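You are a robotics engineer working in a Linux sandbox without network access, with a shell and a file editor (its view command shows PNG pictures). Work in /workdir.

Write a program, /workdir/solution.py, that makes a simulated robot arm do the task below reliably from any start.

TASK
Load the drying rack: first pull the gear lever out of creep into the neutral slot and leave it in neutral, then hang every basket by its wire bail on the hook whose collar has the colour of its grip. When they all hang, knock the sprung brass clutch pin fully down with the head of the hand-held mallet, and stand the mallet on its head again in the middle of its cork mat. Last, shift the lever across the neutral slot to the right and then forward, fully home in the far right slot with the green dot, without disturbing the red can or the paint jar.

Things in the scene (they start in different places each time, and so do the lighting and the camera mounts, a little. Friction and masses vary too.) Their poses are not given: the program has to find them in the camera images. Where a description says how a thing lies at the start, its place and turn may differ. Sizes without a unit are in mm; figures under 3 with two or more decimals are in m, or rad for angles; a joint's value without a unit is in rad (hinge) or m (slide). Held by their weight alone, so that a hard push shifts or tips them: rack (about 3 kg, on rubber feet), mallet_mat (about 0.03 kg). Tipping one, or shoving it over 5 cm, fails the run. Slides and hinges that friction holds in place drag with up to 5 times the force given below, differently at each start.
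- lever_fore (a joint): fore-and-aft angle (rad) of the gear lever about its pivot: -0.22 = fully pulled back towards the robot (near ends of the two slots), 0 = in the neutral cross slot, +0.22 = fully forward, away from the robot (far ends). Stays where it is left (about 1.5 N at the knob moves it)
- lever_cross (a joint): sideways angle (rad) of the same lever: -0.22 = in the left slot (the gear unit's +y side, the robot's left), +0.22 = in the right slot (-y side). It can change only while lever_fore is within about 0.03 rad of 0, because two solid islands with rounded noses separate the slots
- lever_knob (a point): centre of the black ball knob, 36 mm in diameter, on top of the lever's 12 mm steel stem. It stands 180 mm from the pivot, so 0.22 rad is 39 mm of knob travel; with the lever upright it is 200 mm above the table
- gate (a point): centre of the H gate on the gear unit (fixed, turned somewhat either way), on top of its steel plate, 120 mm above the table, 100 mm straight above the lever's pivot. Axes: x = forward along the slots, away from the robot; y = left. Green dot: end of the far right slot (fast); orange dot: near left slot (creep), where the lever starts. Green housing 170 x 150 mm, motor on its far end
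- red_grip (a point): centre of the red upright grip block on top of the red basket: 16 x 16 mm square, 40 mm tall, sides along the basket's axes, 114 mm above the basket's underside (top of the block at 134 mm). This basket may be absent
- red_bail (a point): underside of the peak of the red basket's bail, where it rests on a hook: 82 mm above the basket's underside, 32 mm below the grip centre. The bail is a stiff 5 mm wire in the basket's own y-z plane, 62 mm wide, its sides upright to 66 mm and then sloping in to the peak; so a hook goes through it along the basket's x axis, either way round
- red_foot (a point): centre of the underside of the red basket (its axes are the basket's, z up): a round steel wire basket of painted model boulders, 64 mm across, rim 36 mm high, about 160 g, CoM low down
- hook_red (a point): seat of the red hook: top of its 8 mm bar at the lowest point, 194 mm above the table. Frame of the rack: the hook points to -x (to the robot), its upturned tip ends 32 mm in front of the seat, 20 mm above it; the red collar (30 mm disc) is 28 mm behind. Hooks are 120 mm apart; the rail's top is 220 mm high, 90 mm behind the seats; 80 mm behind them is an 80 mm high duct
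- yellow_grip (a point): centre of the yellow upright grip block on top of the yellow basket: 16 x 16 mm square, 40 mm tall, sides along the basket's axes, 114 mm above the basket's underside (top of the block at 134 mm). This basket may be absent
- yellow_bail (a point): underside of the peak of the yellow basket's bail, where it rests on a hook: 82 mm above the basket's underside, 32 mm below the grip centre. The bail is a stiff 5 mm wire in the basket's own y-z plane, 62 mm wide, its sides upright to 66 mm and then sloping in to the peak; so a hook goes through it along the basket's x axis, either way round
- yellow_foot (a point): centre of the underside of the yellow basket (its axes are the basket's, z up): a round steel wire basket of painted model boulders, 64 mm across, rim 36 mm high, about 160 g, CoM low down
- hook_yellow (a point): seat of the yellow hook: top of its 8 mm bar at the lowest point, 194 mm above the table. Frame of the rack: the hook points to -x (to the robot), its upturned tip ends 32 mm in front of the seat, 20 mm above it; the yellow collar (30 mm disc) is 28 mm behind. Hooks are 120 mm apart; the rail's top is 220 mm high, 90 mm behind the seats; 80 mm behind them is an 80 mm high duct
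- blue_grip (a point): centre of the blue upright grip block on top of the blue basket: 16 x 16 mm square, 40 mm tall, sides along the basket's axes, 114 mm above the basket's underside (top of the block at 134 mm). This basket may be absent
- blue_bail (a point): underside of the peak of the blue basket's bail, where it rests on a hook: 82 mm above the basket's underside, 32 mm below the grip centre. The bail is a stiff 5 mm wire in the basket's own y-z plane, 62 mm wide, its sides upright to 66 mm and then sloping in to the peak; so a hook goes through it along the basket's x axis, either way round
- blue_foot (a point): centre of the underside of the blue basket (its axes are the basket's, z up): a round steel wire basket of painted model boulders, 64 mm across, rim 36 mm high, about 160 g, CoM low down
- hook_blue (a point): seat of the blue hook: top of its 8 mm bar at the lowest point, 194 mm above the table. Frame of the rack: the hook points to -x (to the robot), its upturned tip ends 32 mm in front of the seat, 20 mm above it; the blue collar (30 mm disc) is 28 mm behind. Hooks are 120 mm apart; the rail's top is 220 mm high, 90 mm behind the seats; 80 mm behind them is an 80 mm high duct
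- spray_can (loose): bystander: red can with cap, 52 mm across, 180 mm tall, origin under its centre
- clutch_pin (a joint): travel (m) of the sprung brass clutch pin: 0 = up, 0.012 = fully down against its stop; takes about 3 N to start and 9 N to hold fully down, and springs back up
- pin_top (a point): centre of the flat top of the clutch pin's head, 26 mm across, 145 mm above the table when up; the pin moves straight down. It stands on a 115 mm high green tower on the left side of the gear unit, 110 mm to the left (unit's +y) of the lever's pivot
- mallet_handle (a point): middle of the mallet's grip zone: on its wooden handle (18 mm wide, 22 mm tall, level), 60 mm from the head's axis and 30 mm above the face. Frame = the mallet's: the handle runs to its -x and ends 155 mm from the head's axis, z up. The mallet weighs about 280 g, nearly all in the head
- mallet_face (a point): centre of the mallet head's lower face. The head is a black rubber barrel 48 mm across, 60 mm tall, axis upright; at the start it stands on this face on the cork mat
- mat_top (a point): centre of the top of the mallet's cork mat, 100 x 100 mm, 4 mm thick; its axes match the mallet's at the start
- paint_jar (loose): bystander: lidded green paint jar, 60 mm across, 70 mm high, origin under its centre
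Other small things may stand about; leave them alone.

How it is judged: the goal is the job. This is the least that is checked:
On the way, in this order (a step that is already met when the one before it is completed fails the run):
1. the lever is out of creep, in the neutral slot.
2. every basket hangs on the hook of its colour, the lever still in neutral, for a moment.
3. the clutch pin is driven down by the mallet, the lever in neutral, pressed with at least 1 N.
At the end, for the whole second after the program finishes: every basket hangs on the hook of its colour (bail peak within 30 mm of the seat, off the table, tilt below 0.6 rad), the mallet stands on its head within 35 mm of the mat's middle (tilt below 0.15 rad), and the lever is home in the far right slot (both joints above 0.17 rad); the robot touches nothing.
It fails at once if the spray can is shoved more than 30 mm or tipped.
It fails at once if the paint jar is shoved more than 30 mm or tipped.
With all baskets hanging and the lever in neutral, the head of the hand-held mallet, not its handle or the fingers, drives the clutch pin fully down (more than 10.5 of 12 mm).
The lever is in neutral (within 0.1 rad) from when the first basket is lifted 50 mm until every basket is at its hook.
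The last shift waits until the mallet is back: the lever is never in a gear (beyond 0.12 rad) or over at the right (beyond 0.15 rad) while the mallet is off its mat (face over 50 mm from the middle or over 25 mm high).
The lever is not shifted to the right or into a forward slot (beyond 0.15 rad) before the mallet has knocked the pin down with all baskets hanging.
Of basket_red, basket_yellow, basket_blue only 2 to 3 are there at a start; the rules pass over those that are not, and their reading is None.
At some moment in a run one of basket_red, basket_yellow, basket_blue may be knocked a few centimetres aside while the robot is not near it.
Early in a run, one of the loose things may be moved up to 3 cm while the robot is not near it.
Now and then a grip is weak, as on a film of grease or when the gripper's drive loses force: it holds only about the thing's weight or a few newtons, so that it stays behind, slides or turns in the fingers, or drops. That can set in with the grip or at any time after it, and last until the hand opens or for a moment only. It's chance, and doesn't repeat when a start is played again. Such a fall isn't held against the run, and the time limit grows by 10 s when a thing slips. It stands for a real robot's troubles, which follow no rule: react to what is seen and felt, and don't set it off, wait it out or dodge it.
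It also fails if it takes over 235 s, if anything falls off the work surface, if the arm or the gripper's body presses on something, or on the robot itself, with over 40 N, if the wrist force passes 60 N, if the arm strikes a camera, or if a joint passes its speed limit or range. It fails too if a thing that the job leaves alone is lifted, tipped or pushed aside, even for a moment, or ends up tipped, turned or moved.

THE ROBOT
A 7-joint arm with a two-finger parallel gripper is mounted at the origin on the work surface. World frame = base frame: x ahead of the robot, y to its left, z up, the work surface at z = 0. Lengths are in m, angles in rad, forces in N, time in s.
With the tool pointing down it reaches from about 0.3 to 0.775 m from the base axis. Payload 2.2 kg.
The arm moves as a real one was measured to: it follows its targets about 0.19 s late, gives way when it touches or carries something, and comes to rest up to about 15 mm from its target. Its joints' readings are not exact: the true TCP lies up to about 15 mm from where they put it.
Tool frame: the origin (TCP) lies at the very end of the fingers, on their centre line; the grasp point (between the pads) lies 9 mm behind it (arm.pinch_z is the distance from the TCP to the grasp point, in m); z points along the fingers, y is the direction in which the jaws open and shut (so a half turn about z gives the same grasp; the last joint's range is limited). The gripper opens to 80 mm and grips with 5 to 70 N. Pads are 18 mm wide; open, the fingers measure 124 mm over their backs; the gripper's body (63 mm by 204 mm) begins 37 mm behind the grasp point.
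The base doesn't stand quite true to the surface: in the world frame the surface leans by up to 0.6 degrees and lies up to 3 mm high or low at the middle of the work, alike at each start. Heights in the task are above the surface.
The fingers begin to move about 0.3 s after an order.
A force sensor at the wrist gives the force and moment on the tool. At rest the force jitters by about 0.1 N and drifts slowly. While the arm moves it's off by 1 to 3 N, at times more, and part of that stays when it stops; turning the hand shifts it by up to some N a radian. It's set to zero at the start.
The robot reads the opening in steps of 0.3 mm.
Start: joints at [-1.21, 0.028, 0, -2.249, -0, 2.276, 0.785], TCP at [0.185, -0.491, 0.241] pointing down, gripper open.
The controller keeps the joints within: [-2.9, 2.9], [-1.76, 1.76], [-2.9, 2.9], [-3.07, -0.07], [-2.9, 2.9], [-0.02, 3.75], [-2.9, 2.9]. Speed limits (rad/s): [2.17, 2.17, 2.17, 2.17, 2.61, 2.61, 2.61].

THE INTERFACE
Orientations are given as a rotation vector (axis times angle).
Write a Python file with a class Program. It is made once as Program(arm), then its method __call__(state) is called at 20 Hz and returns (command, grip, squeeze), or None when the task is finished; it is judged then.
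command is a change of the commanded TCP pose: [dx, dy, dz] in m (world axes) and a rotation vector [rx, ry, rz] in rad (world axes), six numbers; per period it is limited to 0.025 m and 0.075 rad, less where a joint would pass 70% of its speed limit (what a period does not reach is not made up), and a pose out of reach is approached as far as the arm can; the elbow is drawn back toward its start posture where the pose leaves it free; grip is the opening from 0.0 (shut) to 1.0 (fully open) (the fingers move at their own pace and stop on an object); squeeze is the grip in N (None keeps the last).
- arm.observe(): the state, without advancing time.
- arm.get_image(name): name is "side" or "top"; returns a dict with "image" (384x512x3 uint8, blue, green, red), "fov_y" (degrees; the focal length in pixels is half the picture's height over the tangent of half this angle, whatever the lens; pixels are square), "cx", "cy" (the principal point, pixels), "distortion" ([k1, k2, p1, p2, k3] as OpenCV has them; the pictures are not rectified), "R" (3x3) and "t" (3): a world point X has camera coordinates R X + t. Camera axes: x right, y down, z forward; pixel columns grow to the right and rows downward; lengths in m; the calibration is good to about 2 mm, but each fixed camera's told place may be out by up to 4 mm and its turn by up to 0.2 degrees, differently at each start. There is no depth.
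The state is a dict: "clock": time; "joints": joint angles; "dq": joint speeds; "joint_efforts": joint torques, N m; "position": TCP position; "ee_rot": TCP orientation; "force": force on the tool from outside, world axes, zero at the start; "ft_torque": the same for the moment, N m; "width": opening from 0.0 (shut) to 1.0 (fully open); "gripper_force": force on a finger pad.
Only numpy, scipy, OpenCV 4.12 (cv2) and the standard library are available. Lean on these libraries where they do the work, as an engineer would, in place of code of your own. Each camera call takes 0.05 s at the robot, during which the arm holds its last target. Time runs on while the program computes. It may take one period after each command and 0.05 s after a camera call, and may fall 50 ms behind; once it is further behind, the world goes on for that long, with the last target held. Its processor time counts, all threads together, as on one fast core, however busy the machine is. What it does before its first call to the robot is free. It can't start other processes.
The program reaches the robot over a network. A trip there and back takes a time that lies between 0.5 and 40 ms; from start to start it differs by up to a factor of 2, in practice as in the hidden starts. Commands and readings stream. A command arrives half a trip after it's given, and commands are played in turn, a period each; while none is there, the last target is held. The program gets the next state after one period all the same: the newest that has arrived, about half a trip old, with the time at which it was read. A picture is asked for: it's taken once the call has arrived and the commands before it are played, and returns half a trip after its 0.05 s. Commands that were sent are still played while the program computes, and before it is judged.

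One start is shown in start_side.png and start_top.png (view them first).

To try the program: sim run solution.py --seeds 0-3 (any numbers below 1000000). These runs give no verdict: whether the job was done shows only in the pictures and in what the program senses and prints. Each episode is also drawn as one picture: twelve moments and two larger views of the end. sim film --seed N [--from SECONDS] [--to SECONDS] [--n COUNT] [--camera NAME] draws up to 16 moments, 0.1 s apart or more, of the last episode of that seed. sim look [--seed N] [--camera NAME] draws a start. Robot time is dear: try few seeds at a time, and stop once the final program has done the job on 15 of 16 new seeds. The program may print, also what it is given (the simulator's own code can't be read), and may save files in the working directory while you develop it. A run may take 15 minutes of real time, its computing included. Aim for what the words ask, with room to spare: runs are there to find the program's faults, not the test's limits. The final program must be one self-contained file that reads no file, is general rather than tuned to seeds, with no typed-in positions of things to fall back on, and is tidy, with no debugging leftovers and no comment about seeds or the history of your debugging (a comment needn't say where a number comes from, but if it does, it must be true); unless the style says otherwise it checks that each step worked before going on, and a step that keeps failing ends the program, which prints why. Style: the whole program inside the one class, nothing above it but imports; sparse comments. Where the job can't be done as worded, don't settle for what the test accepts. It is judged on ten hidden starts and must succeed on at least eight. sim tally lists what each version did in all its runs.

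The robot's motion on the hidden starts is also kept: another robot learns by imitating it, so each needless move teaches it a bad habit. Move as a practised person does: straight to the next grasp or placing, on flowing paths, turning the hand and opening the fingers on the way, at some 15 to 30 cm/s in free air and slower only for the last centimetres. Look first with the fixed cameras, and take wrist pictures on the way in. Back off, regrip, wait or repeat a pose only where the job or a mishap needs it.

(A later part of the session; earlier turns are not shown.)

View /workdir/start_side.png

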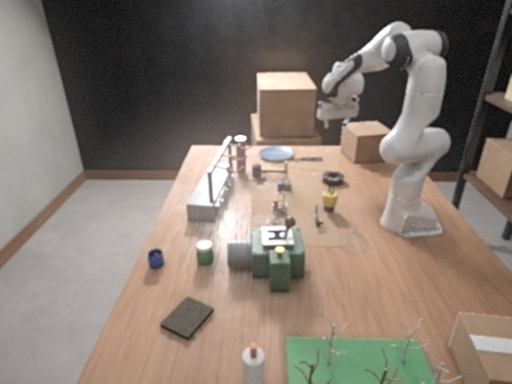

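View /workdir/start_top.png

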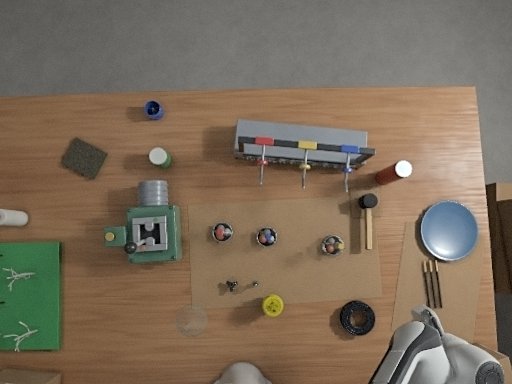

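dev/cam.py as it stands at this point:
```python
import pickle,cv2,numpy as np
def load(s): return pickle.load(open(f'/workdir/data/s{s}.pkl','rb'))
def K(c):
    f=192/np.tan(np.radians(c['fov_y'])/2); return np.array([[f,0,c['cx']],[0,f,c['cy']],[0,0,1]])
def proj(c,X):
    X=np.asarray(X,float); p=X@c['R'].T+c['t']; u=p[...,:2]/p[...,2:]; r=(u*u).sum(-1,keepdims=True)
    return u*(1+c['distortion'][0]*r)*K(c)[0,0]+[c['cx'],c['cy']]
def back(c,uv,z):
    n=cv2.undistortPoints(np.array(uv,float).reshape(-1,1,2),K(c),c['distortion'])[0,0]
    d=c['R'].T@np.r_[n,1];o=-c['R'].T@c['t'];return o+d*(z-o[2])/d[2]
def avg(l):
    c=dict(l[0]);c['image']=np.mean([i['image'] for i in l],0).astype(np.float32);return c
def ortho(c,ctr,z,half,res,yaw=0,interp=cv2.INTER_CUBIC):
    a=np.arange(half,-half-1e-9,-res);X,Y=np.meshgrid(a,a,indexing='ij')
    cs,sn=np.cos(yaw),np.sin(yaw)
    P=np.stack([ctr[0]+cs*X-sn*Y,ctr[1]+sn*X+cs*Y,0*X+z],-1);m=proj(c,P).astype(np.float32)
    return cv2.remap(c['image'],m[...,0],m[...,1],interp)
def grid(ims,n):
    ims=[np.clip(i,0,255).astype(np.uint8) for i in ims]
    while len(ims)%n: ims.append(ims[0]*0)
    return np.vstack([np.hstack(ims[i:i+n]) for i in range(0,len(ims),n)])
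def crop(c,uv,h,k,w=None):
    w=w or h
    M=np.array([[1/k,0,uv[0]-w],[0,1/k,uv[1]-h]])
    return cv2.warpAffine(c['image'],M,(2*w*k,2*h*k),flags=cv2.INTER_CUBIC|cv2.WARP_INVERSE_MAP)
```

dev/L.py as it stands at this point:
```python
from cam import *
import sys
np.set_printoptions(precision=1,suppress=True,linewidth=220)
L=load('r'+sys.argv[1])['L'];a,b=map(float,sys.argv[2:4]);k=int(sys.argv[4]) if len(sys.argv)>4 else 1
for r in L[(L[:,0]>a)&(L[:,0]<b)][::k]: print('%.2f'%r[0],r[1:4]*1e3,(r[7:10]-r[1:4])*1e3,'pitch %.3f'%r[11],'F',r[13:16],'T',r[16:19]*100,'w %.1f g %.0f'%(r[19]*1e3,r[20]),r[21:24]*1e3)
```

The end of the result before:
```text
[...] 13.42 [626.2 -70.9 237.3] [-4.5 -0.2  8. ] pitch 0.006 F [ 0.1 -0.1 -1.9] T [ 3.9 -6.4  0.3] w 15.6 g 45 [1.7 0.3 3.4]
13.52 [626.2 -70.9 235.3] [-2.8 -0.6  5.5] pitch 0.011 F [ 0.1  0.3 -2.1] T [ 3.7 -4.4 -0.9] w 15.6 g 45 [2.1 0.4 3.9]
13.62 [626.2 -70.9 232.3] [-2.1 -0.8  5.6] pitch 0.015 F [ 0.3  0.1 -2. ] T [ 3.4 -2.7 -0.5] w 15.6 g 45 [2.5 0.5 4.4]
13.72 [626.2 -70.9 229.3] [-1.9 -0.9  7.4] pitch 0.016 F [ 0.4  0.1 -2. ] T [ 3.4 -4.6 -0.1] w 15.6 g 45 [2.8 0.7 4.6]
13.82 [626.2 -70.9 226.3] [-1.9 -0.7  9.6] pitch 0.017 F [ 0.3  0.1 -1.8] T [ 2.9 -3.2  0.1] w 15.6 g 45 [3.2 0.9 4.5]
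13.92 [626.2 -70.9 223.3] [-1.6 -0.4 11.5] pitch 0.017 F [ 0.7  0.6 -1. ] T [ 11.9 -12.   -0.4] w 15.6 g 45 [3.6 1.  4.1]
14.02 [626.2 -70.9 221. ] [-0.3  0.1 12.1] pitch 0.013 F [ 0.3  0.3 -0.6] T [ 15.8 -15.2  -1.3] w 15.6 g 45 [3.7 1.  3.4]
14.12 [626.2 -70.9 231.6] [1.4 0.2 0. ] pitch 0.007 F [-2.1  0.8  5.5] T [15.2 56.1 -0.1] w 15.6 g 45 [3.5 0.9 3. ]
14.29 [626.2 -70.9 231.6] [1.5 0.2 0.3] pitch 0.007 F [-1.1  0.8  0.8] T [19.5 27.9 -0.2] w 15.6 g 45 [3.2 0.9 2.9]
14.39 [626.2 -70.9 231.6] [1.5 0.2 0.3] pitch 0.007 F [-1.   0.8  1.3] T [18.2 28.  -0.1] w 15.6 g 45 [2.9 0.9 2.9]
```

```bash
cd /workdir/dev; export OMP_NUM_THREADS=1; cat > t6.py <<'E'
from cam import *
from dbg import Program
class A:
    def get_image(s,n): return s.d[n][0]
o=[]
for s in(2,7):
    P=Program(A());P.arm.d=load(s);P.clock=0;P._survey();c=P._picture();e=P._picture('side')
    im=crop(e,(310,200),60,8);t=cv2.resize(c['image'],(1280,960))
    for x in P._basket_spots(c):
        print(x[:2],end=' ');cv2.circle(t,tuple(np.int32(proj(c,[*x[:2],.03])*2.5)),30,(0,255,0),1)
        for z in(0,.05,.1,.15): cv2.circle(im,tuple(np.int32((proj(e,[*x[:2],z])-(250,140))*8)),3,(0,255,0),-1)
    o.append(np.hstack([im,t[:,200:1160]]))
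cv2.imwrite('/tmp/a.png',grid(o,1))
E
python3 t6.py; python3 L.py 2 45.4 47.5 5
```

View /tmp/a.png

```text
0.00 scene [-0.2 -0.2] {'red': array([-0.26, -0.19]), 'yellow': array([-0.19,  0.07]), 'blue': array([-0.05, -0.11])}
[0.9  0.27] [ 0.26 -0.1 ] [ 0.57 -0.18] [ 0.36 -0.24] [0.45 0.01] [ 0.73 -0.53] [0.77 0.21] [ 0.47 -0.6 ] [0.45 0.6 ] [ 0.24 -0.34] [ 0.73 -0.28] [ 0.24 -0.4 ] [0.41 0.6 ] 0.00 scene [-0.19 -0.21] {'red': array([-0.22, -0.22]), 'blue': array([-0.07, -0.14]), 'yellow': array([-0.2 ,  0.06])}
[0.89 0.26] [ 0.57 -0.19] [ 0.25 -0.11] [ 0.41 -0.26] [0.44 0.02] [0.74 0.23] [ 0.47 -0.6 ] [ 0.21 -0.58] [ 0.23 -0.35] [0.4 0.5] [0.45 0.6 ] [ 0.23 -0.4 ] [ 0.15 -0.36] 45.45 [ 411.2 -409.6   37.8] [ 2.5 -1.8 -3. ] pitch -0.001 F [0.  0.4 0. ] T [ 3.  -0.4 -0.2] w 43.7 g 0 [ 2.4 -4.9  2.2]
45.70 [ 411.2 -409.6   82.9] [  2.4  -3.  -46.4] pitch -0.001 F [-0.1  0.4 -1. ] T [ 7.7  3.3 -0.6] w 50.0 g 0 [ 1.2 -3.9  2.1]
45.95 [ 410.9 -406.1  134.1] [  9.4 -11.1 -61.8] pitch -0.013 F [-0.   0.2 -1.3] T [ 5.2  1.1 -0.5] w 50.0 g 0 [-0.2 -2.4  2.3]
46.20 [ 408.5 -380.1  159. ] [ 14.  -33.9 -26.2] pitch -0.021 F [ 0.9 -0.1  1.1] T [-1.4 -1.6  0.2] w 50.0 g 0 [-2.2 -1.1  1.4]
46.45 [ 403.8 -328.3  171.8] [ 10.1 -61.9 -15.6] pitch -0.014 F [-0.3 -1.5  0.5] T [-4.5  3.5  0.2] w 50.0 g 0 [-4.1  0.4  0.1]
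46.70 [ 397.5 -259.4  181.8] [ 12.6 -76.7 -18. ] pitch 0.004 F [-0.1 -0.4 -0.5] T [-1.3 -2.4 -1. ] w 50.0 g 0 [-4.9  0.4  0.7]
46.95 [ 391.3 -190.4  191.9] [ 15.1 -74.8 -15.5] pitch 0.011 F [ 0.6 -0.2 -0. ] T [ 2.3 -3.7 -1.1] w 50.0 g 0 [-5.7 -0.3  1.2]
47.20 [ 385.  -121.4  201.9] [ 13.7 -73.9 -13.9] pitch 0.008 F [-0.   0.7 -0.4] T [ 2.7 -1.6 -0.3] w 50.0 g 0 [-6.4 -1.3  1.5]
```

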